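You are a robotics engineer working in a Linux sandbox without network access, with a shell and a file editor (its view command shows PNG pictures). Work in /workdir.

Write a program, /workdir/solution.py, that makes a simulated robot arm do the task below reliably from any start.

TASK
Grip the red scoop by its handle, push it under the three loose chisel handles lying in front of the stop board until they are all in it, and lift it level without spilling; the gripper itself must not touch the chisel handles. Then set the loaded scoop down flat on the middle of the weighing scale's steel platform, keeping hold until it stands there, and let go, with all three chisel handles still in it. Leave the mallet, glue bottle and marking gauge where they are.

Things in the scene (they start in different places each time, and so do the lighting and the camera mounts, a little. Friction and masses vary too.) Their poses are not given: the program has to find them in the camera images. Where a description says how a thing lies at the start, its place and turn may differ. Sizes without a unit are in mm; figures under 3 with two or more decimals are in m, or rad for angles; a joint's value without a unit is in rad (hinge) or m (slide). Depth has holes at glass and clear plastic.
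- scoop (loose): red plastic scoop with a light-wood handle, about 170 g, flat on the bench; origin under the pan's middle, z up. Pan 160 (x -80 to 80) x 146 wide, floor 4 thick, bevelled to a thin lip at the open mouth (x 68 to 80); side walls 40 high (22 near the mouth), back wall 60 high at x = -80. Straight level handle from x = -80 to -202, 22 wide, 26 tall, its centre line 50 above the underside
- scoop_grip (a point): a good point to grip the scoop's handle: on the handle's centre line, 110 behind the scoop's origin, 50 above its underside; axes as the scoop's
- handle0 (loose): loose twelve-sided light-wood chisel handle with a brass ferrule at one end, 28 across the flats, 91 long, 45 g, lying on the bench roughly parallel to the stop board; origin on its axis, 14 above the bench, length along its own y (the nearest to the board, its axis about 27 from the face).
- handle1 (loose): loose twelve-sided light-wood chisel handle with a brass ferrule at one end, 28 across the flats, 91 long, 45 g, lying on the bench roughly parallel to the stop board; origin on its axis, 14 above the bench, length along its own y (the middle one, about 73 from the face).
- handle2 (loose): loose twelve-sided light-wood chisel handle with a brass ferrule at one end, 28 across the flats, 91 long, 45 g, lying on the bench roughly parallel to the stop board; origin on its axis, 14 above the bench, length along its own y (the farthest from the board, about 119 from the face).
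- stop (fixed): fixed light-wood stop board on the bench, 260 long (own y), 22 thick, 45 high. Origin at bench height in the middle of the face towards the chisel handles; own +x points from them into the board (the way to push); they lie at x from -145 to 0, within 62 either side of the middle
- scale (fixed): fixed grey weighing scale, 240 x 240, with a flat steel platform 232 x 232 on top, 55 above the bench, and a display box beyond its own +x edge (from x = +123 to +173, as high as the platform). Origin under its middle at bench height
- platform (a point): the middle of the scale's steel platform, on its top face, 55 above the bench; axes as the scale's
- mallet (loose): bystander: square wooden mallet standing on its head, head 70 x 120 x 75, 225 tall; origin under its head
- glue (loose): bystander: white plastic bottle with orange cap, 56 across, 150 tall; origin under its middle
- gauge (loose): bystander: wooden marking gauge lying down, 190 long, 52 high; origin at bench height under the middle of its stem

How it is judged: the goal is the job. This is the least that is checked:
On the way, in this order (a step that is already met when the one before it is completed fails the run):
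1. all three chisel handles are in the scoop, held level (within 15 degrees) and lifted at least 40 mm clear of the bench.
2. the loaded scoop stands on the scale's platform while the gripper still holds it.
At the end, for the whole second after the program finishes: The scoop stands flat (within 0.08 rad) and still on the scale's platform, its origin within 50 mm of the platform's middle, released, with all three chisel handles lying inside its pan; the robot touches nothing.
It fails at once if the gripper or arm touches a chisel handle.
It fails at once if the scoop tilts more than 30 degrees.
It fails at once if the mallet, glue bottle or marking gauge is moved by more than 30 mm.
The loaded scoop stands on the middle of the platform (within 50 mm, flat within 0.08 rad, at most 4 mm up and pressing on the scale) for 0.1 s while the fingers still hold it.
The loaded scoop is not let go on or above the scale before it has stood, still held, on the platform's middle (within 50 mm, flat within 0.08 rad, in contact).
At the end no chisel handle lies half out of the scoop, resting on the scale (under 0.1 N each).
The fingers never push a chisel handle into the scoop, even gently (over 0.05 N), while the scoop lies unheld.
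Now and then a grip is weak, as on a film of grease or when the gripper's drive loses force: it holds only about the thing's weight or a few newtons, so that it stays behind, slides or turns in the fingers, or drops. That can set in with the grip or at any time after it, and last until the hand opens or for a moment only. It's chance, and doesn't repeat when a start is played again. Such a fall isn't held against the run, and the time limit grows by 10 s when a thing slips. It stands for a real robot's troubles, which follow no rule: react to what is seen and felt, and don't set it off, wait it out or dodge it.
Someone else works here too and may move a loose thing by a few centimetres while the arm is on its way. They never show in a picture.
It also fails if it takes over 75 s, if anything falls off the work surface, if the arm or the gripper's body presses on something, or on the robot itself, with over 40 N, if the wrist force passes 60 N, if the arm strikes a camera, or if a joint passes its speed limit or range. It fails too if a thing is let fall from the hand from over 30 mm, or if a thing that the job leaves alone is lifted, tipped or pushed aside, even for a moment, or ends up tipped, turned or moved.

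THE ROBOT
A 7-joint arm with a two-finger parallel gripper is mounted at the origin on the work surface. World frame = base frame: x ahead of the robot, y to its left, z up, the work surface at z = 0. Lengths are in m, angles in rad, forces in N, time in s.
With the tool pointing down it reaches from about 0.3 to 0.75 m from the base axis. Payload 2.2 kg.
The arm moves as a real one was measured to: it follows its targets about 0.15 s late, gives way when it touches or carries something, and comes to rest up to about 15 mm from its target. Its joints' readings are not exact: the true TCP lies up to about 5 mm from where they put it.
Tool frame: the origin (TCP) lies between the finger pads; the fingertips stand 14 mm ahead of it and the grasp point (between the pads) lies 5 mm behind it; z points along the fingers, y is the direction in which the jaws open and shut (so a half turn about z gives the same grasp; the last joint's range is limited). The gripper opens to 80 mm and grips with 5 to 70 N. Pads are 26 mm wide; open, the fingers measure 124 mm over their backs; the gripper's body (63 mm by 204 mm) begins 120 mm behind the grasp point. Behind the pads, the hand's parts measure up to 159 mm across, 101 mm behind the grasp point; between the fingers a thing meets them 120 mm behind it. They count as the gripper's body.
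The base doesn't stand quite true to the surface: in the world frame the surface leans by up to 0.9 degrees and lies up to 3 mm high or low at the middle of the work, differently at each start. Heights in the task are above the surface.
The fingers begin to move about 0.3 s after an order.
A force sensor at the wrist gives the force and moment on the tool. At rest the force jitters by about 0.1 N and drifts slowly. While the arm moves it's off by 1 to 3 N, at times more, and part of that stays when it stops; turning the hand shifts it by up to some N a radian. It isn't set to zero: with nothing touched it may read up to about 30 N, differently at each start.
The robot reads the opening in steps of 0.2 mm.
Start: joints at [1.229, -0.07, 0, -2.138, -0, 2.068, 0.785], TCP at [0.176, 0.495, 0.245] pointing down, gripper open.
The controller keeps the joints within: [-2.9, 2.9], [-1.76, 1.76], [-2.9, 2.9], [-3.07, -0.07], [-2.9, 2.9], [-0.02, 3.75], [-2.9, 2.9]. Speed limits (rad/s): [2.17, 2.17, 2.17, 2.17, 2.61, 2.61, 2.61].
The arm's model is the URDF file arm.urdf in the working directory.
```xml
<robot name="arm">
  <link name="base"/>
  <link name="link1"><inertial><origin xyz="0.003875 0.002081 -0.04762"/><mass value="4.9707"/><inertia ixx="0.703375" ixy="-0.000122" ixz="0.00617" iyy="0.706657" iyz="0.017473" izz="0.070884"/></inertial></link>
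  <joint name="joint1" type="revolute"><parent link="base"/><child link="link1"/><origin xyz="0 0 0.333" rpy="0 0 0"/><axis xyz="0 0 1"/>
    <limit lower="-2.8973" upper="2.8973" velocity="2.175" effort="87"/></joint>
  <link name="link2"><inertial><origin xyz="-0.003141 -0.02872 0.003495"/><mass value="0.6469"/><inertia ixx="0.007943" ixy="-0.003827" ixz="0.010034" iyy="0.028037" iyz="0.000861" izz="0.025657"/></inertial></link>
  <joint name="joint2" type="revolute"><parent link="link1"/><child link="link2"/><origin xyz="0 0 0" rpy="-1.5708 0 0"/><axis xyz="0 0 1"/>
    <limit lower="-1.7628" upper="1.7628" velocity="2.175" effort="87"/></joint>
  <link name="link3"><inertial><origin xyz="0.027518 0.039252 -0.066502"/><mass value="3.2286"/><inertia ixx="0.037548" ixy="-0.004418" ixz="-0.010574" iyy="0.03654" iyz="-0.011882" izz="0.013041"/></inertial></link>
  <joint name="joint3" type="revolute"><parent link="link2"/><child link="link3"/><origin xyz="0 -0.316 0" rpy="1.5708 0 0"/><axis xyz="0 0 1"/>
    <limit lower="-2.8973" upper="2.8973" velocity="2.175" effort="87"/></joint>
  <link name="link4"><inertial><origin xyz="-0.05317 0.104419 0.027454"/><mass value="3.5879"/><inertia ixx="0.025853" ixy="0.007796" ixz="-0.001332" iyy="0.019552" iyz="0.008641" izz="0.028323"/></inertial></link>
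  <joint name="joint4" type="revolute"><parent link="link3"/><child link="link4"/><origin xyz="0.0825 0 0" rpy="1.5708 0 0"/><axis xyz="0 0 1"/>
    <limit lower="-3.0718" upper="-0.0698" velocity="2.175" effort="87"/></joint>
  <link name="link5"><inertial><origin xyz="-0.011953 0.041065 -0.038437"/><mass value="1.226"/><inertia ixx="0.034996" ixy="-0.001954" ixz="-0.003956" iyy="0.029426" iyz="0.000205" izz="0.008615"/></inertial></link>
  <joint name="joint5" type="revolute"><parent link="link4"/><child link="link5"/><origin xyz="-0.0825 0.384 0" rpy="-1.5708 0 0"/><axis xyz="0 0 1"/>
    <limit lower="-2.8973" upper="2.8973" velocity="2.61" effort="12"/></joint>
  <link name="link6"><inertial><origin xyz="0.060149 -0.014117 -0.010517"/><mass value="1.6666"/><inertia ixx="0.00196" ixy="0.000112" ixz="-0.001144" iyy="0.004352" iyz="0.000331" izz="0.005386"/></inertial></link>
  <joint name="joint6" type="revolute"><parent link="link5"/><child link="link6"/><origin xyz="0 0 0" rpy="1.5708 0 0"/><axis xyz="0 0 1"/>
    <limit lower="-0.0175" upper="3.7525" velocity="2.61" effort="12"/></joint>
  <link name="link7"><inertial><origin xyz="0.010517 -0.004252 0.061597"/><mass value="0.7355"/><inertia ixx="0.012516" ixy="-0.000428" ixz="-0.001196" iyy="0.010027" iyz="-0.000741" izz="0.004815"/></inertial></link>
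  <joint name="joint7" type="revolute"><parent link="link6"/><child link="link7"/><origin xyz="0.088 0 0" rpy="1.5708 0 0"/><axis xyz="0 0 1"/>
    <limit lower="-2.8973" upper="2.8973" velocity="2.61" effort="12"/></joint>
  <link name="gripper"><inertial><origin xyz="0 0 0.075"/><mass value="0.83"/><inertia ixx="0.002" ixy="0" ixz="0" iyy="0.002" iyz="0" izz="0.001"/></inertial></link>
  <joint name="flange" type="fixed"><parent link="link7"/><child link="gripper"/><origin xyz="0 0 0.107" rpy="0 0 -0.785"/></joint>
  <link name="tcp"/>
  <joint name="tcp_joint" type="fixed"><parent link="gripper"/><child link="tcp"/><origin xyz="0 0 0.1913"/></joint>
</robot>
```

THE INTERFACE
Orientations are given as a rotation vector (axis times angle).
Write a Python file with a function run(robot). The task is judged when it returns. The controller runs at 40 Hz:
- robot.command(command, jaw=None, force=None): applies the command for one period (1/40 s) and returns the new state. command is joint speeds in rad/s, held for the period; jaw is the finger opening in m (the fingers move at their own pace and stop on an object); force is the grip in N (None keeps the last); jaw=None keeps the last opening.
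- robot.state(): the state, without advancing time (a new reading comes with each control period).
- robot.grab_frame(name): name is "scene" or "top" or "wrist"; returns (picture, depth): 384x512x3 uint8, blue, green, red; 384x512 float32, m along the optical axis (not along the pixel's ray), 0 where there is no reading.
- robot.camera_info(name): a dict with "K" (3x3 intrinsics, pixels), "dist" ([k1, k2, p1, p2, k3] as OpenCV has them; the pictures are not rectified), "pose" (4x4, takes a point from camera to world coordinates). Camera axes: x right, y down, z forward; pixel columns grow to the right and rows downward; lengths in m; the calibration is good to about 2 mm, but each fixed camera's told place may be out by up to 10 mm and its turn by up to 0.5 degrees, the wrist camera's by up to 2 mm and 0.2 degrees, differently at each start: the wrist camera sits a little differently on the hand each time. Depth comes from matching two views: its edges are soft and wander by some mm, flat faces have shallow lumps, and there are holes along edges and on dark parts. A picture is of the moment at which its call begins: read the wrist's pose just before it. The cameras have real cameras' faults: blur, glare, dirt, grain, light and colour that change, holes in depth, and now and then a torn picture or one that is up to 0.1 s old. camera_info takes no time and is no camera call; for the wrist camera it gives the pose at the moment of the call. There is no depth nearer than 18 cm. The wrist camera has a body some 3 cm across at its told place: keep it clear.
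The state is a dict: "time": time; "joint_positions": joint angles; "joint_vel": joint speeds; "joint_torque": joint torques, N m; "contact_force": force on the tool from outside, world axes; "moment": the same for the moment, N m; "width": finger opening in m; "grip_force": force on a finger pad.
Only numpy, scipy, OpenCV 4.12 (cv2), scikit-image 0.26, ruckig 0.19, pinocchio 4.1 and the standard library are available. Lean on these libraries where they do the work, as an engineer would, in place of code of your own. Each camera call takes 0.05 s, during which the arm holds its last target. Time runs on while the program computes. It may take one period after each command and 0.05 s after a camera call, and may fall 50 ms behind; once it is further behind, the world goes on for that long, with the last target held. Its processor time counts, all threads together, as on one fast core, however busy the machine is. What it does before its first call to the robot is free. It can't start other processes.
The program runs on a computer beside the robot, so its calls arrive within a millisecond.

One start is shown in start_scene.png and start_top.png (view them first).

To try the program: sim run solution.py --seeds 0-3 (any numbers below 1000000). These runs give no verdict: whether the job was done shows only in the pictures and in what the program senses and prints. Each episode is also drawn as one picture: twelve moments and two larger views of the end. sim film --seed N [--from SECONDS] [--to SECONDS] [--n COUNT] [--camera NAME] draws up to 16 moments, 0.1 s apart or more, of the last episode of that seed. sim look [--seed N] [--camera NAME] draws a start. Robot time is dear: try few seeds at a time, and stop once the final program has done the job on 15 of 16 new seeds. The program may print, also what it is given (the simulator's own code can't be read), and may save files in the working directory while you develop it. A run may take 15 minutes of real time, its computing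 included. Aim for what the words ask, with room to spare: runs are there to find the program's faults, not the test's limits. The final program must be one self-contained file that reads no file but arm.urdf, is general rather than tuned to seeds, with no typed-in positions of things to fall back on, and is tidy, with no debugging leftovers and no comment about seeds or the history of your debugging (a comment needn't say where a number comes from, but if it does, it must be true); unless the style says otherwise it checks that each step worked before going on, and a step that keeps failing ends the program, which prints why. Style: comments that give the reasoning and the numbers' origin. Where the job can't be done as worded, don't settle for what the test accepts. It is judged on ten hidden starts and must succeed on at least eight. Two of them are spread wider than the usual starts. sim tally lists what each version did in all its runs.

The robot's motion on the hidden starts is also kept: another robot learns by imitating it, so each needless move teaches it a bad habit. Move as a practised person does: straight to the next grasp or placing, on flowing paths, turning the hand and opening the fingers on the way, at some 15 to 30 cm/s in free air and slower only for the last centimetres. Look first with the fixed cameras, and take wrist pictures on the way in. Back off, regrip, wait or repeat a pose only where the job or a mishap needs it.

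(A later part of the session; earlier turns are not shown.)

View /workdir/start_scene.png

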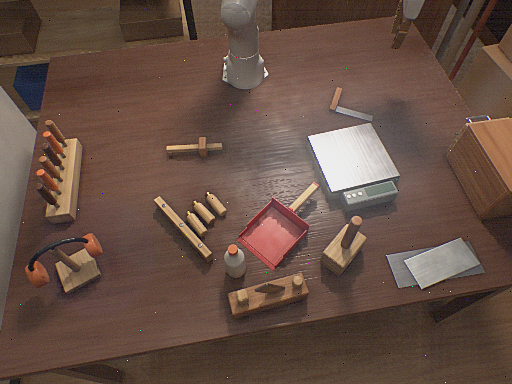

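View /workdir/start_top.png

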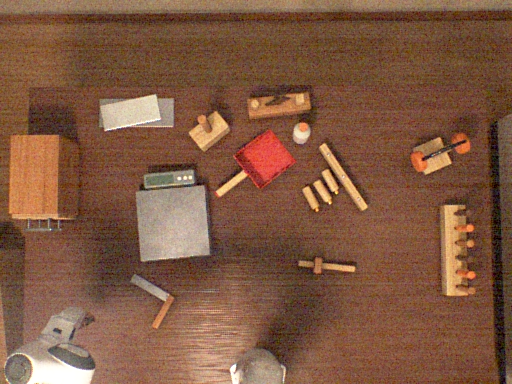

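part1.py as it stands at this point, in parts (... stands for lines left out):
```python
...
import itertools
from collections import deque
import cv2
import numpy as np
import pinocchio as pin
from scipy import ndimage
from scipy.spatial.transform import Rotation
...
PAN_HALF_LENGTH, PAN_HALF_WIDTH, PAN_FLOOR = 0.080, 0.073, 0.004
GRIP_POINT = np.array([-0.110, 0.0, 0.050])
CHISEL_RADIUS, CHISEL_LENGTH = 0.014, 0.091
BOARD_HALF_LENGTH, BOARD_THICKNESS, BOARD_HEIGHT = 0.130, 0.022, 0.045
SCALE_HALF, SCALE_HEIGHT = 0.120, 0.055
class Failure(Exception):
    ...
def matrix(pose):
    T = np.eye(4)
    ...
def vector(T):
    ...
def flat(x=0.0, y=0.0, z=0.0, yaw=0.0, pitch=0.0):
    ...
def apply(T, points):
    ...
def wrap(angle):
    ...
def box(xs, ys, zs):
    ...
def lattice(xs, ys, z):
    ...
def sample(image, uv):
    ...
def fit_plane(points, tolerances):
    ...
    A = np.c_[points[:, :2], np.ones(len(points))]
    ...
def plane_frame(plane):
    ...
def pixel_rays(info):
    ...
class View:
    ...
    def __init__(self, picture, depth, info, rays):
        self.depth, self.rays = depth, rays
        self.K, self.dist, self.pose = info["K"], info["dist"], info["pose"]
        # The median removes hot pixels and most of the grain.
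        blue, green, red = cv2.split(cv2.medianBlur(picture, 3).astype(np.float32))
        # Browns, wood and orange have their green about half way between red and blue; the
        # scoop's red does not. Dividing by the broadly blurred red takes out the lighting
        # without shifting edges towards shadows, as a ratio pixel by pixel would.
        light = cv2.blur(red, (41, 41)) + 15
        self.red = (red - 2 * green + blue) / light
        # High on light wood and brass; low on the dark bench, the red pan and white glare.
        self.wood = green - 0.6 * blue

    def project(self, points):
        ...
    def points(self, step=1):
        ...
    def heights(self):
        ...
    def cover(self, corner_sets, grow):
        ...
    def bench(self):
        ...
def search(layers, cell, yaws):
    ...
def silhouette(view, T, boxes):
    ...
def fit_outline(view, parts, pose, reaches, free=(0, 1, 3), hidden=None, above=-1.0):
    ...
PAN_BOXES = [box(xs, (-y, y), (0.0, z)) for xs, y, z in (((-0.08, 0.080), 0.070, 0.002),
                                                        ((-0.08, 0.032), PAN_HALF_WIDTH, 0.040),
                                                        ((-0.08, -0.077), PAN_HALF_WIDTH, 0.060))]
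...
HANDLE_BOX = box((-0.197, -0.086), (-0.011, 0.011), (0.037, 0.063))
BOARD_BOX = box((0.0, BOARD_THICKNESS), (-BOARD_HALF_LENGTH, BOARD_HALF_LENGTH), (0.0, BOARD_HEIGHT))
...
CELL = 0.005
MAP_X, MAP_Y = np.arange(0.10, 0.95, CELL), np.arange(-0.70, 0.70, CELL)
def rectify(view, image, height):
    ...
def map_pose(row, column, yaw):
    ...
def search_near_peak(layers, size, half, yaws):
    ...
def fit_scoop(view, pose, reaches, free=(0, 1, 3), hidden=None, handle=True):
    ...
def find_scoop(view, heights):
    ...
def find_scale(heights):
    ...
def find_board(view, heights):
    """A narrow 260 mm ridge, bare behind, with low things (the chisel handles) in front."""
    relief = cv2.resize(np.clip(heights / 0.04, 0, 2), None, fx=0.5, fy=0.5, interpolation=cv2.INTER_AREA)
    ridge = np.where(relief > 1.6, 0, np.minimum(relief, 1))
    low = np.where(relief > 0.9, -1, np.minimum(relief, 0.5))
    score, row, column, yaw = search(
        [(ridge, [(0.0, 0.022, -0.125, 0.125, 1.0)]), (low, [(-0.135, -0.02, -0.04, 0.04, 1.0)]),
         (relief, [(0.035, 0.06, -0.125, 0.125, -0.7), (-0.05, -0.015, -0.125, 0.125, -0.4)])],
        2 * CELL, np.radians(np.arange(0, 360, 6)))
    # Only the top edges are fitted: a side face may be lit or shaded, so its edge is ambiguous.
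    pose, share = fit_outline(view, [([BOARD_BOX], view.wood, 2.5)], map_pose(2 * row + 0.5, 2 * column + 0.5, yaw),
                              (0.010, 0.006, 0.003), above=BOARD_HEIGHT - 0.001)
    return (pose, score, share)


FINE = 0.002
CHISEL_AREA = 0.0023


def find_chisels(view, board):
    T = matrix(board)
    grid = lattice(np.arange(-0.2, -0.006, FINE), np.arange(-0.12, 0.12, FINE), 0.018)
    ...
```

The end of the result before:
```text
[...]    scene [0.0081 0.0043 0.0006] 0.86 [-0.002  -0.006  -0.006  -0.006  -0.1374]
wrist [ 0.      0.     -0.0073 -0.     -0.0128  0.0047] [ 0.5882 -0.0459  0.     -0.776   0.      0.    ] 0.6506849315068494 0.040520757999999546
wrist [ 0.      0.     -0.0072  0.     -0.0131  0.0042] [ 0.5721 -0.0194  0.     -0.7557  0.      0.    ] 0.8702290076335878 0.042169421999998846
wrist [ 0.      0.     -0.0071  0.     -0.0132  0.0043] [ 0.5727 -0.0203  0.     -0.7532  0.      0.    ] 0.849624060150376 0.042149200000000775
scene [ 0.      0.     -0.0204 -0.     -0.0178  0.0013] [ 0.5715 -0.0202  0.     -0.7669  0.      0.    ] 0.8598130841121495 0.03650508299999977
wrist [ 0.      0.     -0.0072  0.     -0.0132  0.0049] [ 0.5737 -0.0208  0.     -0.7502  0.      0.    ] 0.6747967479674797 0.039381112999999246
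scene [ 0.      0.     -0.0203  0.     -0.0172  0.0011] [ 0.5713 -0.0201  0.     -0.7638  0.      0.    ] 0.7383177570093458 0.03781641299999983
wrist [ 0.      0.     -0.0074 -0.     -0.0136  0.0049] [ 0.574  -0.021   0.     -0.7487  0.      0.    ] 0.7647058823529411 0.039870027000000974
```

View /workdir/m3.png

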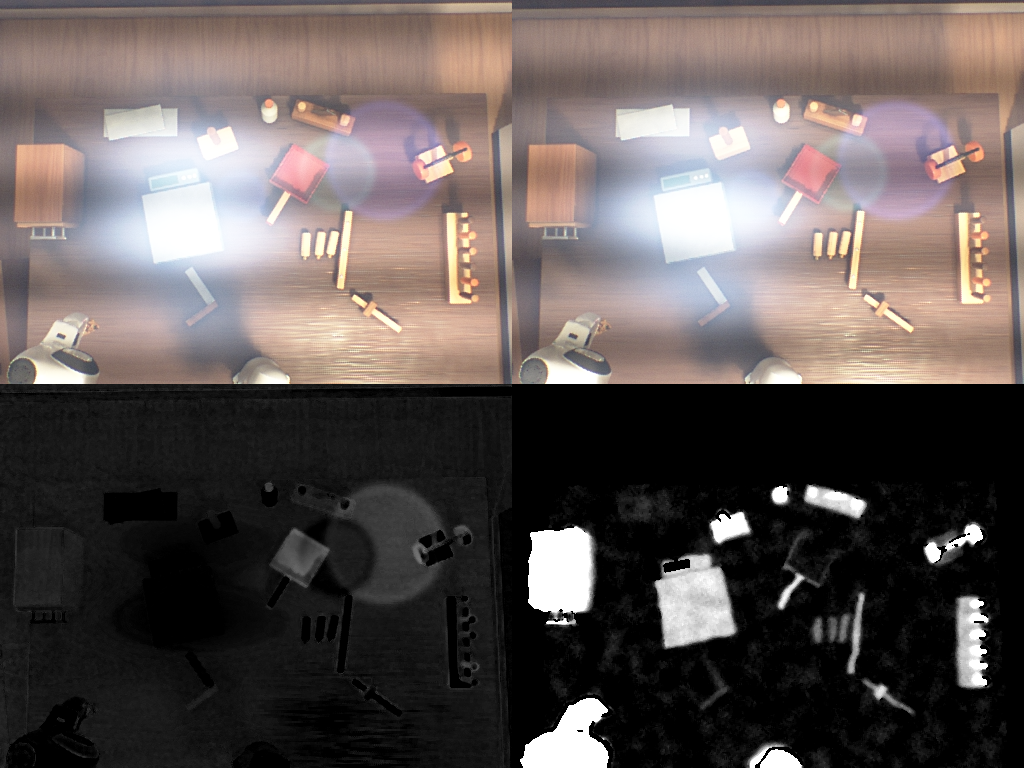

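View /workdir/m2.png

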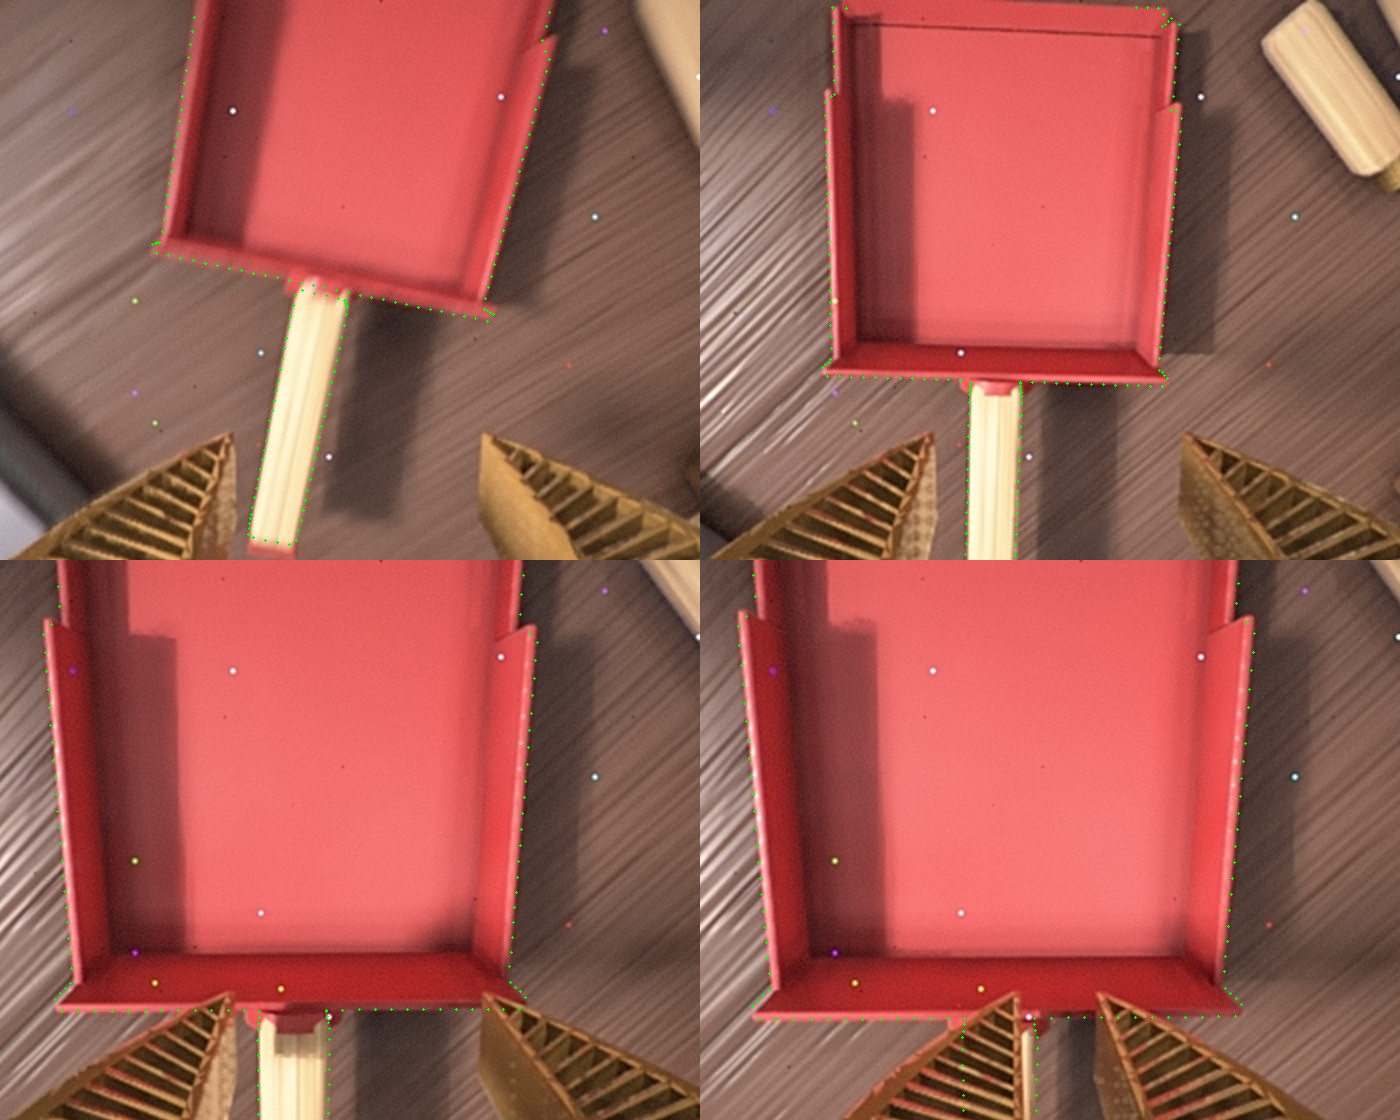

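```bash
cd /workdir; python3 - <<'E'
s=open('part1.py').read()
s=s.replace('''        # Browns, wood and orange have their green about half way between red and blue; the
        # scoop's red does not. Dividing by the broadly blurred red takes out the lighting
        # without shifting edges towards shadows, as a ratio pixel by pixel would.
        light = cv2.blur(red, (41, 41)) + 15
        self.red = (red - 2 * green + blue) / light
''','''        # The scoop's red has green and blue alike; browns, wood and orange have more green, and
        # purple lens flare more blue. Dividing by the broadly blurred red takes out the lighting
        # without shifting edges towards shadows, as a ratio pixel by pixel would.
        self.red = (red - green - abs(green - blue)) / (cv2.blur(red, (41, 41)) + 15)
''')
s=s.replace("    return (pose, score, share)","    return pose if score > 0.55 and share > 0.6 else None")
s=s[:s.index("FINE = 0.002")]
open('part1.py','w').write(s)
E
cat > part2.py <<'E'
FINE = 0.002
CHISEL_AREA = 0.0023  # one chisel handle from above: 28 x 91 mm, less what the ferrule narrows


def wood_level(view, board):
    """How light wood looks in this picture, read off the top of the stop board."""
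    spine = lattice([BOARD_THICKNESS / 2], np.arange(-0.12, 0.12, 0.005), BOARD_HEIGHT)
    return np.percentile(sample(view.wood, view.project(apply(matrix(board), spine))), 60)


def find_chisels(view, board, behind=0.2, aside=0.11):
    """Points (in the board's frame) covered by chisel handles lying on the bench before the board."""
    grid = lattice(np.arange(-behind, -0.007, FINE), np.arange(-aside, aside, FINE), CHISEL_RADIUS + 0.004)
    uv = view.project(apply(matrix(board), grid))
    wood, heights = sample(view.wood, uv), sample(view.heights(), uv)
    dark = np.median(wood)
    mask = (wood > dark + 0.35 * (wood_level(view, board) - dark)) & (heights > 0.003)
    mask = cv2.morphologyEx(mask.astype(np.uint8), cv2.MORPH_OPEN, np.ones((3, 3), np.uint8))
    count, labels, stats, _ = cv2.connectedComponentsWithStats(mask, connectivity=4)
    keep = [k for k in range(1, count) if stats[k, cv2.CC_STAT_AREA] * FINE ** 2 > 0.35 * CHISEL_AREA
            and 0.008 < np.median(heights[labels == k]) < 0.034]
    return grid[np.isin(labels, keep)]


def how_many(points):
    return len(points) * FINE ** 2 / CHISEL_AREA


# ---------------------------------------------------------------- motion

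PERIOD = 1 / 40


class Stroke:
    """A displacement with a smooth rise and fall of speed; `bulge` bends it in the middle."""

    def __init__(self, start, duration, delta, ramp=np.inf, bulge=0.0):
        self.start, self.duration, self.end = start, duration, start + duration
        self.delta, self.ramp, self.bulge = np.asarray(delta, float), min(ramp, duration / 2), bulge

    def at(self, time):
        def run_up(u):  # the distance covered under a smoothstep rise of speed
            v = np.clip(u, 0, 1)
            return v ** 3 - v ** 4 / 2 + np.maximum(u - 1, 0)

        t, fall = np.asarray(time)[..., None] - self.start, self.duration - self.ramp
        s = self.ramp * (run_up(t / self.ramp) - run_up((t - fall) / self.ramp)) / fall
        s = np.where(t >= self.duration, 1.0, s)
        return s * self.delta + 4 * s * (1 - s) * self.bulge


def travel(start, delta, speed, ramp, bulge=0.0):
    """A stroke that peaks at `speed`; a turn counts as the way of a point 0.2 m from its axis."""
    way = max(np.linalg.norm(delta[:3]) + np.linalg.norm(bulge), 0.2 * abs(delta[3]))
    return Stroke(start, max(way / speed + ramp, 1.5 * ramp), delta, ramp, bulge)


def along(pose, strokes, times):
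    return pose + sum(stroke.at(times) for stroke in strokes)


class Arm:
    """Leads a frame carried by the hand (the grasp point, or the scoop's lip) along strokes."""

    LAG = 0.15
    # The arm is soft and its joints stick, which leaves errors of 1-2 degrees. Its stiffness and
    # friction were fitted to a logged free motion, and the feedback gains set on that model, well
    # short of where it rings; the light wrist joints can take twice the gain of the others.
    TOOL_STIFFNESS = np.diag([750.0, 750, 750, 15, 15, 15])
    JOINT_STIFFNESS = np.diag([40.0, 30, 50, 25, 35, 25, 10])
    FRICTION = np.array([0.85, 1.15, 0.65, 0.55, 0.7, 0.7, 0.3])
    P_GAIN = np.array([0.5] * 4 + [1.0] * 3)
    I_GAIN = np.array([3.0] * 4 + [6.0] * 3)

    def __init__(self, robot, model):
        self.robot, self.model, self.data = robot, model, model.createData()
        self.tcp, self.flange = model.getFrameId("tcp"), model.getFrameId("gripper")
        self.state = robot.state()
        self.q = np.array(self.state["joint_positions"])  # the joints that the strokes ask for
        self.target = self.q.copy()  # the same with the corrections, as sent to the controller
        self.integral, self.unstick = np.zeros(7), np.zeros(7)
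        self.history = deque([(self.state["time"], self.q)], maxlen=16)
        self.bench, self.carried = np.eye(4), OPEN_HAND  # bench in base frame; carried in tool frame
        self.origin, self.strokes, self.clock = vector(self.tool(self.q) @ self.carried), [], 0.0
        self.stamp = self.state["time"]
        self.jaw, self.force = None, None
        self.give = None  # while the lip slides on the bench: a function for its height error

    def tool(self, q):
        pin.framesForwardKinematics(self.model, self.data, q)
        return self.data.oMf[self.tcp].homogeneous.copy()

    def jacobian(self, q, frame):
        return pin.computeFrameJacobian(self.model, self.data, q, frame, pin.LOCAL_WORLD_ALIGNED).copy()

    def hand(self):
        """Where the tool is measured to be, over the bench."""
        return np.linalg.inv(self.bench) @ self.tool(self.state["joint_positions"])

    def measured(self):
        return vector(self.hand() @ self.carried)

    def reference(self):
        return along(self.origin, self.strokes, self.clock)

    def goal(self):
        return self.origin + sum(stroke.delta for stroke in self.strokes)

    def remaining(self):
        return max([stroke.end for stroke in self.strokes], default=0.0) - self.clock

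    def add(self, *strokes):
        """Add strokes whose times count from now."""
        for stroke in strokes:
            stroke.start, stroke.end = stroke.start + self.clock, stroke.end + self.clock
        self.strokes += strokes

    def halt(self, duration):
        """Drop what is planned and run out smoothly from the present speed."""
        here = self.reference()
        speed = (along(self.origin, self.strokes, self.clock + PERIOD) - here) / PERIOD
        run_out = Stroke(self.clock - duration, 2 * duration, speed * duration)
        self.origin, self.strokes = here - run_out.at(self.clock), [run_out]

    def rebase(self, bench=None, carried=None):
        """Take up a new estimate of the bench or of the carried frame without moving the hand.
        Returns by how much the poses have changed."""
        before = self.reference()
        tool = self.bench @ matrix(before) @ np.linalg.inv(self.carried)
        self.bench = self.bench if bench is None else bench
        self.carried = self.carried if carried is None else carried
        change = vector(np.linalg.inv(self.bench) @ tool @ self.carried) - before
        change[3] = wrap(change[3])
        self.origin = self.origin + change
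        return change

    def solve(self, goal):
        """Damped least-squares steps from the last solution. The spare freedom keeps the elbow
        upright, and swings it out only when the last joint would come near its limit."""
        q = self.q.copy()
        for step in range(3):
            T, J = self.tool(q), self.jacobian(q, self.tcp)
            inverse = J.T @ np.linalg.inv(J @ J.T + 1e-4 * np.eye(6))
            q += inverse @ np.r_[goal[:3, 3] - T[:3, 3], pin.log3(goal[:3, :3] @ T[:3, :3].T)]
            if step == 0:
                wish = np.zeros(7)
                wish[2], wish[6] = -0.5 * q[2], -12 * (q[6] - np.clip(q[6], -2.6, 2.6))
                q += (wish - inverse @ J @ wish) * PERIOD
        return np.clip(q, self.model.lowerPositionLimit + 0.06, self.model.upperPositionLimit - 0.06)

    def tick(self, lead=0.0):
        """One control period. The strokes run on through a camera call but wait out a longer gap."""
        self.state = self.robot.state()
        stamp = self.state["time"] + PERIOD + lead
        elapsed = float(np.clip(stamp - self.stamp, PERIOD, 3 * PERIOD))
        self.clock, self.stamp = self.clock + elapsed, stamp
        self.origin = self.origin + sum(s.delta for s in self.strokes if s.end <= self.clock)
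        self.strokes = [s for s in self.strokes if s.end > self.clock]
        q = self.solve(self.bench @ matrix(self.reference()) @ np.linalg.inv(self.carried))
        speed, self.q = (q - self.q) / elapsed, q
        self.history.append((stamp - elapsed, self.history[-1][1]))
        self.history.append((stamp, q))

        # The arm is compared with where it was asked to be one lag ago.
        times, past = (np.array(column) for column in zip(*self.history))
        actual = self.state["joint_positions"]
        error = np.array([np.interp(self.state["time"] - self.LAG, times, joint) for joint in past.T]) - actual
        if self.give is not None:
            T, J = self.tool(actual), self.jacobian(actual, self.tcp)
            rise = (J[:3] + np.cross(J[3:].T, T[:3, :3] @ self.carried[:3, 3]).T)[2] @ error
            error += np.linalg.pinv(J)[:, 2] * (self.give(rise) - rise)
        self.integral = np.clip(self.integral + self.I_GAIN * error * elapsed, -0.08, 0.08)
        J = self.jacobian(q, self.flange)
        stiffness = J.T @ self.TOOL_STIFFNESS @ J + self.JOINT_STIFFNESS
        self.unstick += 0.3 * (np.linalg.solve(stiffness, self.FRICTION * np.tanh(speed / 0.02)) - self.unstick)
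        wanted = np.clip(q + self.P_GAIN * error + self.integral + self.unstick,
                         self.model.lowerPositionLimit + 0.02, self.model.upperPositionLimit - 0.02)
        command = (wanted - self.target) / PERIOD
        command /= max(1.0, np.max(abs(command) / self.model.velocityLimit) / 0.8)
        self.target += command * PERIOD
        self.state = self.robot.command(command, self.jaw, self.force)


# The grasp point, 5 mm behind the TCP, with the scoop's axes (z up, x towards the wrist camera).
OPEN_HAND = matrix([0.0, 0.0, -0.005, 0.0, 0.0, np.pi])
LIP = matrix(flat(PAN_HALF_LENGTH))
GRIP = matrix(flat(*GRIP_POINT))


# ---------------------------------------------------------------- keeping clear

def undersides(xs, ys, z, radius):
    return [(x, y, z, radius) for x in xs for y in ys]


# Discs (x, y, z, radius) that cover the undersides of the hand and the scoop, from the grasp point:
# fingers, the parts behind the pads, the gripper's body and the wrist camera; the pan and handle.
HAND_DISCS = np.array(undersides([0], [-0.025, 0.025], -0.019, 0.016) + undersides([0], [-0.035, 0.035], 0.04, 0.02)
                      + undersides([0], [-0.055, 0, 0.055], 0.101, 0.027)
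                      + undersides([0], [-0.072, 0.072], 0.120, 0.036) + undersides([0.073], [0], 0.145, 0.03))
SCOOP_DISCS = np.array(undersides(np.linspace(0.034, 0.186, 7), [-0.069, 0.069], -0.05, 0.005)
                       + undersides([0.034, 0.186], [-0.035, 0, 0.035], -0.05, 0.005)
                       + undersides([-0.082, -0.05, -0.02], [0], -0.013, 0.012))
LOADED_DISCS = np.vstack([HAND_DISCS, SCOOP_DISCS]) - [0.19, 0, -0.05, 0]  # from the lip
# The hand with open fingers, as a box in the tool's frame, to blank it in pictures.
HAND_BOX = box((-0.05, 0.10), (-0.11, 0.11), (-0.30, 0.014))


def cells(points):
    index = np.rint((points[..., :2] - [MAP_X[0], MAP_Y[0]]) / CELL).astype(int)
    return np.clip(index[..., 0], 0, len(MAP_X) - 1), np.clip(index[..., 1], 0, len(MAP_Y) - 1)


def standing_things(view, blank):
    """Map of the height of what stands on the bench, without the arm and the `blank` bodies."""
    heights = view.heights()
    arm = cv2.dilate((heights > 0.26).astype(np.uint8), np.ones((13, 13), np.uint8))  # above the mallet's 225
    points, valid = view.points()
    keep = valid & (heights > 0.016) & (arm == 0) & (view.cover(blank, 3) == 0)
    things = np.zeros((len(MAP_X), len(MAP_Y)), np.float32)
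    np.maximum.at(things, cells(points[keep]), heights[keep])
    return things


class Clearance:
    """For each height, the level distance to the nearest thing that reaches up to it."""

    STEP, HEADROOM = 0.006, 0.010

    def __init__(self, things):
        levels = np.arange(0.012, 0.25, self.STEP)
        self.distance = np.array([cv2.distanceTransform((things <= level).astype(np.uint8), cv2.DIST_L2, 3)
                                  for level in levels]) * CELL

    def gaps(self, poses, discs):
        """The least gap at each pose."""
        c, s = np.cos(poses[:, 3:4]), np.sin(poses[:, 3:4])
        x, y, z, radius = discs.T
        xy = np.stack([poses[:, 0:1] + c * x - s * y, poses[:, 1:2] + s * x + c * y], -1)
        level = (poses[:, 2:3] + z - x * np.sin(poses[:, 4:5]) - self.HEADROOM - 0.012) / self.STEP
        level = np.clip(level, 0, len(self.distance) - 1).astype(int)
        return (self.distance[(level, *cells(xy))] - radius).min(1)

    def cost(self, poses, discs, wanted):
        """In metres of detour worth taking: 5 mm less than the wanted gap is worth about 1 cm, 20 mm 16 cm."""
        short = np.maximum(wanted - self.gaps(poses, discs), 0)
        return 300 * short.max() ** 2 + 300 * np.mean(short ** 2)


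def strain(poses, lever):
    """Cost of reaching too far, or of winding up the last joint, with the hand `lever` behind the poses."""
    x, y = poses[:, 0] - lever * np.cos(poses[:, 3]), poses[:, 1] - lever * np.sin(poses[:, 3])
    last_joint = np.pi / 4 + np.arctan2(y, x) - poses[:, 3]
    return 300 * max(np.hypot(x, y).max() - 0.74, 0) ** 2 + 3 * max(abs(last_joint).max() - 2.65, 0) ** 2


def bulges(turns=(0.0,)):
    """Ways to bend a route: not at all, or by 3, 6 or 10 cm in eight directions."""
    sideways = [(0.0, 0.0)] + [(r * np.cos(a), r * np.sin(a)) for r in (0.03, 0.06, 0.10) for a in np.arange(8) * np.pi / 4]
    return [flat(x, y, 0.0, turn) for x, y in sideways for turn in turns]
E
cat > part3.py <<'E'


# ---------------------------------------------------------------- the job

HOVER = 0.075
OPENING, GRIP_FORCE = 0.062, 65.0
DIP, CRADLE = np.radians(2.0), np.radians(-8.0)


class Job:
    def __init__(self, robot, model):
        self.robot = robot
        self.cameras = {name: robot.camera_info(name) for name in ("top", "scene", "wrist")}
        self.rays = {name: pixel_rays(info) for name, info in self.cameras.items()}
        self.arm = Arm(robot, model)
        self.felt = deque(maxlen=4)

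    def say(self, *a):
        print("%.2f" % self.arm.state["time"], *a)

    def step(self, lead=0.0):
        self.arm.tick(lead)
        self.felt.append(np.r_[self.arm.state["contact_force"], self.arm.state["moment"]])

    def run_until(self, remaining=0.0):
        while self.arm.remaining() > remaining:
            self.step()

    def wait(self, duration):
        end = self.arm.clock + duration
        while self.arm.clock < end:
            self.step()

    def look(self, name):
        if self.arm.strokes:
            self.step(lead=PERIOD)
        info = dict(self.robot.camera_info(name) if name == "wrist" else self.cameras[name])
        if name == "wrist":
            self.arm.state = self.robot.state()
            info["pose"] = np.linalg.inv(self.arm.bench) @ info["pose"]
        return View(*self.robot.grab_frame(name), info, self.rays[name])

    def survey(self):
        views = {}
        for name in ("top", "scene"):
            view = views[name] = self.look(name)
            bench = view.bench()
            view.pose = self.cameras[name]["pose"] = np.linalg.inv(bench) @ view.pose
            if name == "top":
                self.arm.rebase(bench=bench)
        top = self.first_top = views["top"]
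        heights = rectify(top, top.heights(), 0.05)
        self.scoop, self.scale, self.board = find_scoop(top, heights), find_scale(heights), find_board(top, heights)
        self.first_scoop = self.scoop
        self.chisels = find_chisels(top, self.board)
        seen, share = fit_scoop(views["scene"], self.scoop, (0.03, 0.012, 0.006))
        self.cameras["scene"]["pose"][:2, 3] -= (seen - self.scoop)[:2]
        self.say("survey", self.scoop, self.scale, self.board, how_many(self.chisels), share)
        self.things = standing_things(top, [apply(self.arm.hand(), HAND_BOX)] + self.scoop_corners(self.scoop))

    def scoop_corners(self, pose):
        return [apply(matrix(pose), b) for b in (box((-0.085, 0.085), (-0.078, 0.078), (0, 0.06)),
                                                 box((-0.21, -0.08), (-0.016, 0.016), (0.0, 0.063)))]

    def track_scoop(self, reaches):
        arm = self.arm
        view = self.look("wrist")
        bench = view.bench()
        if bench is not None:
            view.pose = np.linalg.inv(bench) @ view.pose
            arm.add(Stroke(0, 0.5, -arm.rebase(bench=arm.bench @ bench)))
        fingers = (view.depth < 0.185).astype(np.uint8)
        fingers[:200] = 0
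        pose, share = fit_scoop(view, self.scoop, reaches, hidden=fingers)
        self.say("track", (pose - self.scoop)[[0, 1, 3]], round(share, 2), vector(arm.bench)[[2, 4, 5]], arm.measured()[2])
        if share < 0.4:
            return None
        change = vector(matrix(pose) @ GRIP) - vector(matrix(self.scoop) @ GRIP)
        self.scoop = pose
        arm.add(Stroke(0, 0.5 + 6 * np.linalg.norm(change[:2]), change))
        return np.linalg.norm(change[:2]) + 0.05 * abs(change[3])

    def pick(self):
        arm = self.arm
        delta = vector(matrix(self.scoop) @ GRIP) + flat(z=HOVER) - arm.goal()
        across = travel(0.0, delta * [1, 1, 0, 1, 1, 1], 0.28, 0.7)
        T = across.duration
        arm.add(across, Stroke(0.3 * T, 0.7 * T + 0.1, delta * [0, 0, 1, 0, 0, 0]))
        end = arm.clock + T
        arm.jaw = OPENING
        self.wait(T - 0.8)
        self.track_scoop((0.05, 0.02, 0.008))
        self.wait(0.3)
        for _ in range(8):
            change = self.track_scoop((0.045, 0.015, 0.005))
            if change is not None and change < 0.012:
                break
            self.wait(0.25)
        else:
            raise Failure("no scoop")
        arm.add(Stroke(0.0, 1.15, flat(z=-HOVER)))
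        self.wait(0.35)
        self.track_scoop((0.03, 0.008, 0.004))
        self.run_until(0.1)
        arm.jaw, arm.force = 0.0, GRIP_FORCE
        self.wait(0.3)
        self.say("at grip", arm.measured() - arm.goal())
        self.track_scoop((0.008, 0.004))
        arm.origin, arm.strokes = arm.reference(), []
        scene, top = self.look("scene"), self.look("top")
        seen, share = fit_scoop(scene, self.scoop, (0.04, 0.015, 0.006, 0.004), handle=False)
        shift = (self.scoop - seen) * [1, 1, 0, 0, 0, 0]
        self.say("calib", self.scoop - seen, share, "moved", seen - self.first_scoop)
        for name in ("top", "scene"):
            self.cameras[name]["pose"][:3, 3] += shift[:3]
        self.board, self.scale = self.board + shift, self.scale + shift
        self.things = cv2.warpAffine(self.things, np.array([[1, 0, shift[1] / CELL], [0, 1, shift[0] / CELL]]),
                                     self.things.shape[::-1], flags=cv2.INTER_NEAREST)
        chisels = find_chisels(top, self.board)
        self.say("chisels", how_many(chisels))
        if how_many(chisels) > 2.4:
            self.chisels = chisels
        arm.rebase(carried=np.linalg.inv(arm.hand()) @ matrix(self.scoop) @ LIP)
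        self.plan_scooping()
        self.say("planned")
        for _ in range(60):
            self.step()
            if arm.state["grip_force"] > 0.7 * GRIP_FORCE:
                break
        self.say("gripped", arm.state["width"], arm.state["grip_force"])
        self.measure_grip()

    def measure_grip(self):
        arm = self.arm
        view = self.look("wrist")
        expected = arm.hand() @ arm.carried @ np.linalg.inv(LIP)
        view.pose = np.linalg.inv(expected) @ view.pose
        points, valid = view.points(4)
        floor = valid & (view.red[::4, ::4] > 0.25) & (abs(points[..., 0] + 0.0) < 0.06) & (abs(points[..., 1]) < 0.055)
        plane = fit_plane(points[floor] - [0, 0, PAN_FLOOR], (0.02, 0.005, 0.002, 0.001))
        pose = vector(plane_frame(plane)) if plane is not None else np.zeros(6)
        fingers = (view.depth < 0.165).astype(np.uint8)
        fingers[:205] = 0
        fit, share = fit_scoop(view, pose, (0.01, 0.004), hidden=fingers, handle=False)
        self.say("in hand", fit * 1000, round(share, 2), floor.sum(), "lip", arm.measured())
        return fit

    def plan_scooping(self):
        arm = self.arm
        B = matrix(self.board)
        inside = apply(np.linalg.inv(B), lattice(MAP_X, MAP_Y, 0.0))
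        things = self.things.copy()
        on_scale = abs(apply(np.linalg.inv(matrix(self.scale)), lattice(MAP_X, MAP_Y, 0.0))[..., :2]).max(-1) < SCALE_HALF + 0.01
        things[on_scale & (things < 0.075)] = np.minimum(things, SCALE_HEIGHT)[on_scale & (things < 0.075)]
        things[(inside[..., 0] > -0.16) & (inside[..., 0] < 0.04) & (abs(inside[..., 1]) < 0.145) & (things < 0.06)
               & ((abs(inside[..., 1]) < 0.085) | (inside[..., 0] > -0.015))] = 0
        self.clear = Clearance(things)
        low = np.zeros_like(things)
        low[cells(apply(B, self.chisels))] = 2 * CHISEL_RADIUS
        low[(abs(inside[..., 0] - 0.011) < 0.011) & (abs(inside[..., 1]) < BOARD_HALF_LENGTH)] = BOARD_HEIGHT
        self.low = Clearance(low)
        middle = (self.chisels[:, 1].min() + self.chisels[:, 1].max()) / 2
        self.finish = vector(B @ matrix(flat(0.0, middle, 0.0, 0.0, DIP)))
        options = []
        for turn in np.radians([0, 5, -5, 10, -10, 15, -15, 20, -20]):
            back = (self.chisels[:, 0] + (self.chisels[:, 1] - middle) * np.tan(turn)).min() - 0.016
            entry = vector(B @ matrix(flat(back, middle, 0.0, turn, DIP)))
            s = np.linspace(0, 1, 12)[:, None]
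            way = entry + (self.finish - entry) * np.where([0, 0, 0, 1, 0, 0], np.minimum(s / 0.75, 1), s)
            options.append((self.clear.cost(way, LOADED_DISCS, 0.025) + strain(way, 0.19) + 0.15 * abs(turn), turn, entry, way))
        cost, turn, self.entry, way = min(options, key=lambda o: o[0])
        self.say("entry", np.degrees(turn), cost, self.clear.gaps(way, LOADED_DISCS).min(), "middle", middle)
        here = arm.goal()
        options = []
        for lift, bulge in itertools.product((0.02, 0.048, 0.075), bulges()):
            delta = self.entry - here
            up = Stroke(0.0, 0.45 + 6 * lift, flat(z=lift))
            over = travel(0.45 * up.duration, delta * [1, 1, 0, 1, 1, 1], 0.2, 0.55, bulge)
            down = Stroke(over.end - 0.25 - 2 * lift, 0.55 + 7 * lift, flat(z=delta[2] - lift))
            way = along(here, [up, over, down], np.linspace(0.1, down.end, 24))
            cost = (self.clear.cost(way, LOADED_DISCS, 0.03) + 4 * self.low.cost(way, LOADED_DISCS, 0.008)
                    + strain(way, 0.19) + lift + 0.7 * np.linalg.norm(bulge))
            options.append((cost, [up, over, down], way))
        cost, self.swing, way = min(options, key=lambda o: o[0])
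        self.say("swing", cost, self.swing[0].delta[2], self.swing[1].bulge[:2], self.clear.gaps(way, LOADED_DISCS).min(), self.low.gaps(way, LOADED_DISCS).min())

    def scoop_up(self):
        arm = self.arm
        arm.add(*self.swing)
        self.wait(0.7)
        self.measure_grip()
        self.run_until(0.25)
        arm.add(Stroke(0, 0.4, flat(z=-0.003)))
        self.run_until(0.0)
        self.say("down", arm.measured() - arm.goal())
        arm.give = lambda rise: 0.0
        delta = (self.finish - self.entry) * [1, 1, 0, 1, 0, 0]
        way = np.linalg.norm(delta[:2])
        ahead = delta * [1, 1, 0, 0, 0, 0] / way
        fast = travel(0.0, ahead * (way - 0.02), 0.10, 0.4)
        arm.add(fast, Stroke(0, 0.8 * fast.duration, delta * [0, 0, 0, 1, 0, 0]), travel(fast.end - 0.4, ahead * 0.035, 0.03, 0.4))
        self.wait(0.2)
        base = np.mean(self.felt, 0)
        while arm.remaining() > 0:
            self.step()
            push = -(self.felt[-1] - base)[:2] @ ahead[:2]
            short = (self.finish - arm.measured())[:2] @ ahead[:2]
            if push > (6 if short < 0.01 else 20):
                break
        self.say("pushed", push, short)
        arm.halt(0.1)
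        self.wait(0.1)
        self.measure_grip(); self.look("top"); self.look("scene")
        arm.give = None
        here = arm.measured()
        arm.add(Stroke(0, 0.4, ahead * ((here - arm.goal())[:2] @ ahead[:2])))
        arm.add(Stroke(0, 0.9, flat(z=0.028 - arm.goal()[2], pitch=CRADLE - DIP)))
        self.wait(0.6)

    def deliver(self):
        arm = self.arm
        here = arm.goal()
        options = []
        swing = np.arctan2(self.scale[1], self.scale[0]) - np.arctan2(here[1], here[0])
        height = SCALE_HEIGHT + 0.02 - 0.16 * np.sin(CRADLE)
        for turn, bulge in itertools.product(np.linspace(0, 1.3 * swing, 7), bulges()):
            place = vector(matrix(flat(*self.scale[:2], height, here[3] + turn)) @ LIP)
            delta = (place - here) * [1, 1, 0, 1, 0, 0]
            up = Stroke(0.0, 1.1, flat(z=height - here[2]))
            over = travel(0.3, delta, 0.22, 0.8, bulge)
            way = along(here, [up, over], np.linspace(0.1, over.end, 30))
            cost = self.clear.cost(way, LOADED_DISCS, 0.035) + strain(way, 0.19) + 0.7 * np.linalg.norm(bulge) + 0.03 * abs(turn - 0.6 * swing)
            options.append((cost, [up, over], way))
        cost, strokes, way = min(options, key=lambda o: o[0])
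        self.say("carry", cost, strokes[1].delta, strokes[1].bulge[:2], self.clear.gaps(way, LOADED_DISCS).min())
        arm.add(*strokes)
        self.wait(1.0)
        self.measure_grip(); self.look("scene")
        self.run_until(0.8)
        fit = self.measure_grip()
        arm.add(Stroke(0.2, 1.2, flat(z=SCALE_HEIGHT + 0.004 - height, pitch=-CRADLE)))
        self.run_until(0.3)
        arm.add(travel(0, flat(z=-0.007), 0.015, 0.3))
        self.run_until(0)
        self.wait(0.3)
        self.measure_grip(); self.look("scene")
        arm.jaw = OPENING
        self.wait(0.65)
        arm.add(Stroke(0, 0.9, flat(z=0.08)))
        self.run_until(0)
        self.wait(0.2)
        self.look("wrist"); self.look("scene"); self.look("top")


def run(robot):
    job = Job(robot, pin.buildModelFromUrdf("arm.urdf"))
    job.survey()
    job.pick()
    job.scoop_up()
    job.deliver()
E
cat > wrap.py <<'E'


# ---- dev wrapper
_run = run
def run(robot):
    import pickle, os, traceback, hashlib
    np.set_printoptions(precision=4, suppress=True, linewidth=200)
    class R:
        def __init__(s): s.log=[]; s.frames=[]
        def state(s): return robot.state()
        def camera_info(s,n): return robot.camera_info(n)
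        def command(s,c,jaw=None,force=None):
            if 'HOOK' in globals(): force=HOOK(s,jaw,force)
            st=robot.command(c,jaw,force); a=ARMS[-1]
            s.log.append((st,np.array(c),a.q,a.bench,a.carried,jaw)); return st
        def grab_frame(s,n):
            i=robot.camera_info(n); st=robot.state(); f=robot.grab_frame(n); s.frames.append((n,i,st,f)); return f
    ARMS=[]
    init=Arm.__init__
    def init2(self,*a): init(self,*a); ARMS.append(self)
    Arm.__init__=init2
    r=R()
    try: _run(r)
    except Exception: print(traceback.format_exc())
    finally:
        Arm.__init__=init
        os.makedirs('logs',exist_ok=True)
        name='logs/%s.pkl'%hashlib.md5(robot.camera_info('top')['pose'].tobytes()).hexdigest()[:4]
        pickle.dump((r.log,r.frames),open(name,'wb')); print('log',name)
E
cat part1.py part2.py part3.py wrap.py > dev.py; sim run dev.py --seeds 3-3
```

```text
seed 3: ran (18.27 s, 0.17 s of it while the program computed)
  peaks (forces smoothed over 0.04 s; joint_speed as a share of its limit): {'wrist_N': 6.52, 'joint_speed': 0.42}; upsets: ['scoop was moved 25 mm at 2.2 s']
  printed:
    0.07 survey [ 0.584  -0.0495  0.     -0.7652  0.      0.    ] [0.4823 0.3123 0.     0.0873 0.     0.    ] [ 0.482  -0.288   0.     -1.6708  0.      0.    ] 2.812173913043478 0.9205607476635514
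    2.15 track [ 0.0045  0.0057 -0.0027] 0.76 [-0.0073 -0.0131  0.0041] 0.19030688123861775
    2.50 track [-0.0161  0.0253  0.0141] 0.84 [-0.0074 -0.0134  0.0041] 0.1516509127123173
    2.80 track [ 0.0011 -0.0016  0.0034] 0.87 [-0.0074 -0.0139  0.004 ] 0.12613405546730067
    3.20 track [0.0004 0.     0.0001] 0.87 [-0.0075 -0.0138  0.0042] 0.12111683840579664
    4.17 at grip [ 0.0025 -0.0002 -0.0002  0.0009 -0.0005 -0.0027]
    4.17 track [ 0.0005 -0.0002  0.0042] 0.92 [-0.0077 -0.014   0.0038] 0.0499928859872707
    4.17 calib [0.0033 0.0079 0.     0.0182 0.     0.    ] 0.9671052631578947 moved [-0.0129  0.0214  0.      0.0009  0.      0.    ]
    4.17 chisels 2.8278260869565215
    4.17 entry 0.0 0.0 0.050075000256299976 middle -0.0029999999999999055
    4.17 swing 0.02 0.02 [0. 0.] 0.035749999910593036 0.014099999219179152
    4.17 planned
    4.65 gripped 0.019722 64.99310195446014
    4.65 in hand [  0.606    1.039    0.3671 -11.0586  -1.6048  -0.7979] 0.99 1737 lip [ 0.6327 -0.074  -0.0006 -0.7466  0.0023  0.0013]
    5.38 in hand [  0.6537   1.0038   0.1834 -10.2366  -1.0256  -1.7309] 0.96 1728 lip [ 0.6184 -0.0768  0.0214 -0.8131  0.0077  0.0028]
    6.95 down [ 0.0001 -0.0007  0.0008 -0.0044 -0.0031  0.0004]
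    9.25 pushed 6.655057339504101 0.001440760778053356
    9.35 in hand [  1.7457   1.4415   1.7476 -10.7035 -14.5943   0.0997] 0.93 1265 lip [ 0.4819 -0.2783 -0.003  -1.6686  0.0379  0.0021]
    10.05 carry 0.0016594593214714981 [0.0496 0.5334 0.     0.7191 0.     0.    ] [0. 0.] 0.09257149219512939
    11.07 in hand [ 0.0451  1.789  -1.3825 -5.0251 15.502  -2.4584] 0.97 1539 lip [ 0.4865 -0.2343  0.0949 -1.6169 -0.1376  0.0052]
    12.82 in hand [ 0.0804  1.8888 -1.3948 -4.9621 13.8756 -1.5242] 0.97 1534 lip [ 0.5213  0.1421  0.0981 -1.1027 -0.1397  0.0019]
    15.03 in hand [ 0.661   1.8661  0.1995 -4.0945  2.6534  0.1187] 0.96 1495 lip [ 0.5326  0.2554  0.0555 -0.9513 -0.0016  0.0018]
    log logs/4826.pkl
seed 3 drawn, picture: /workdir/pics/film_14_3.png
1 run
```

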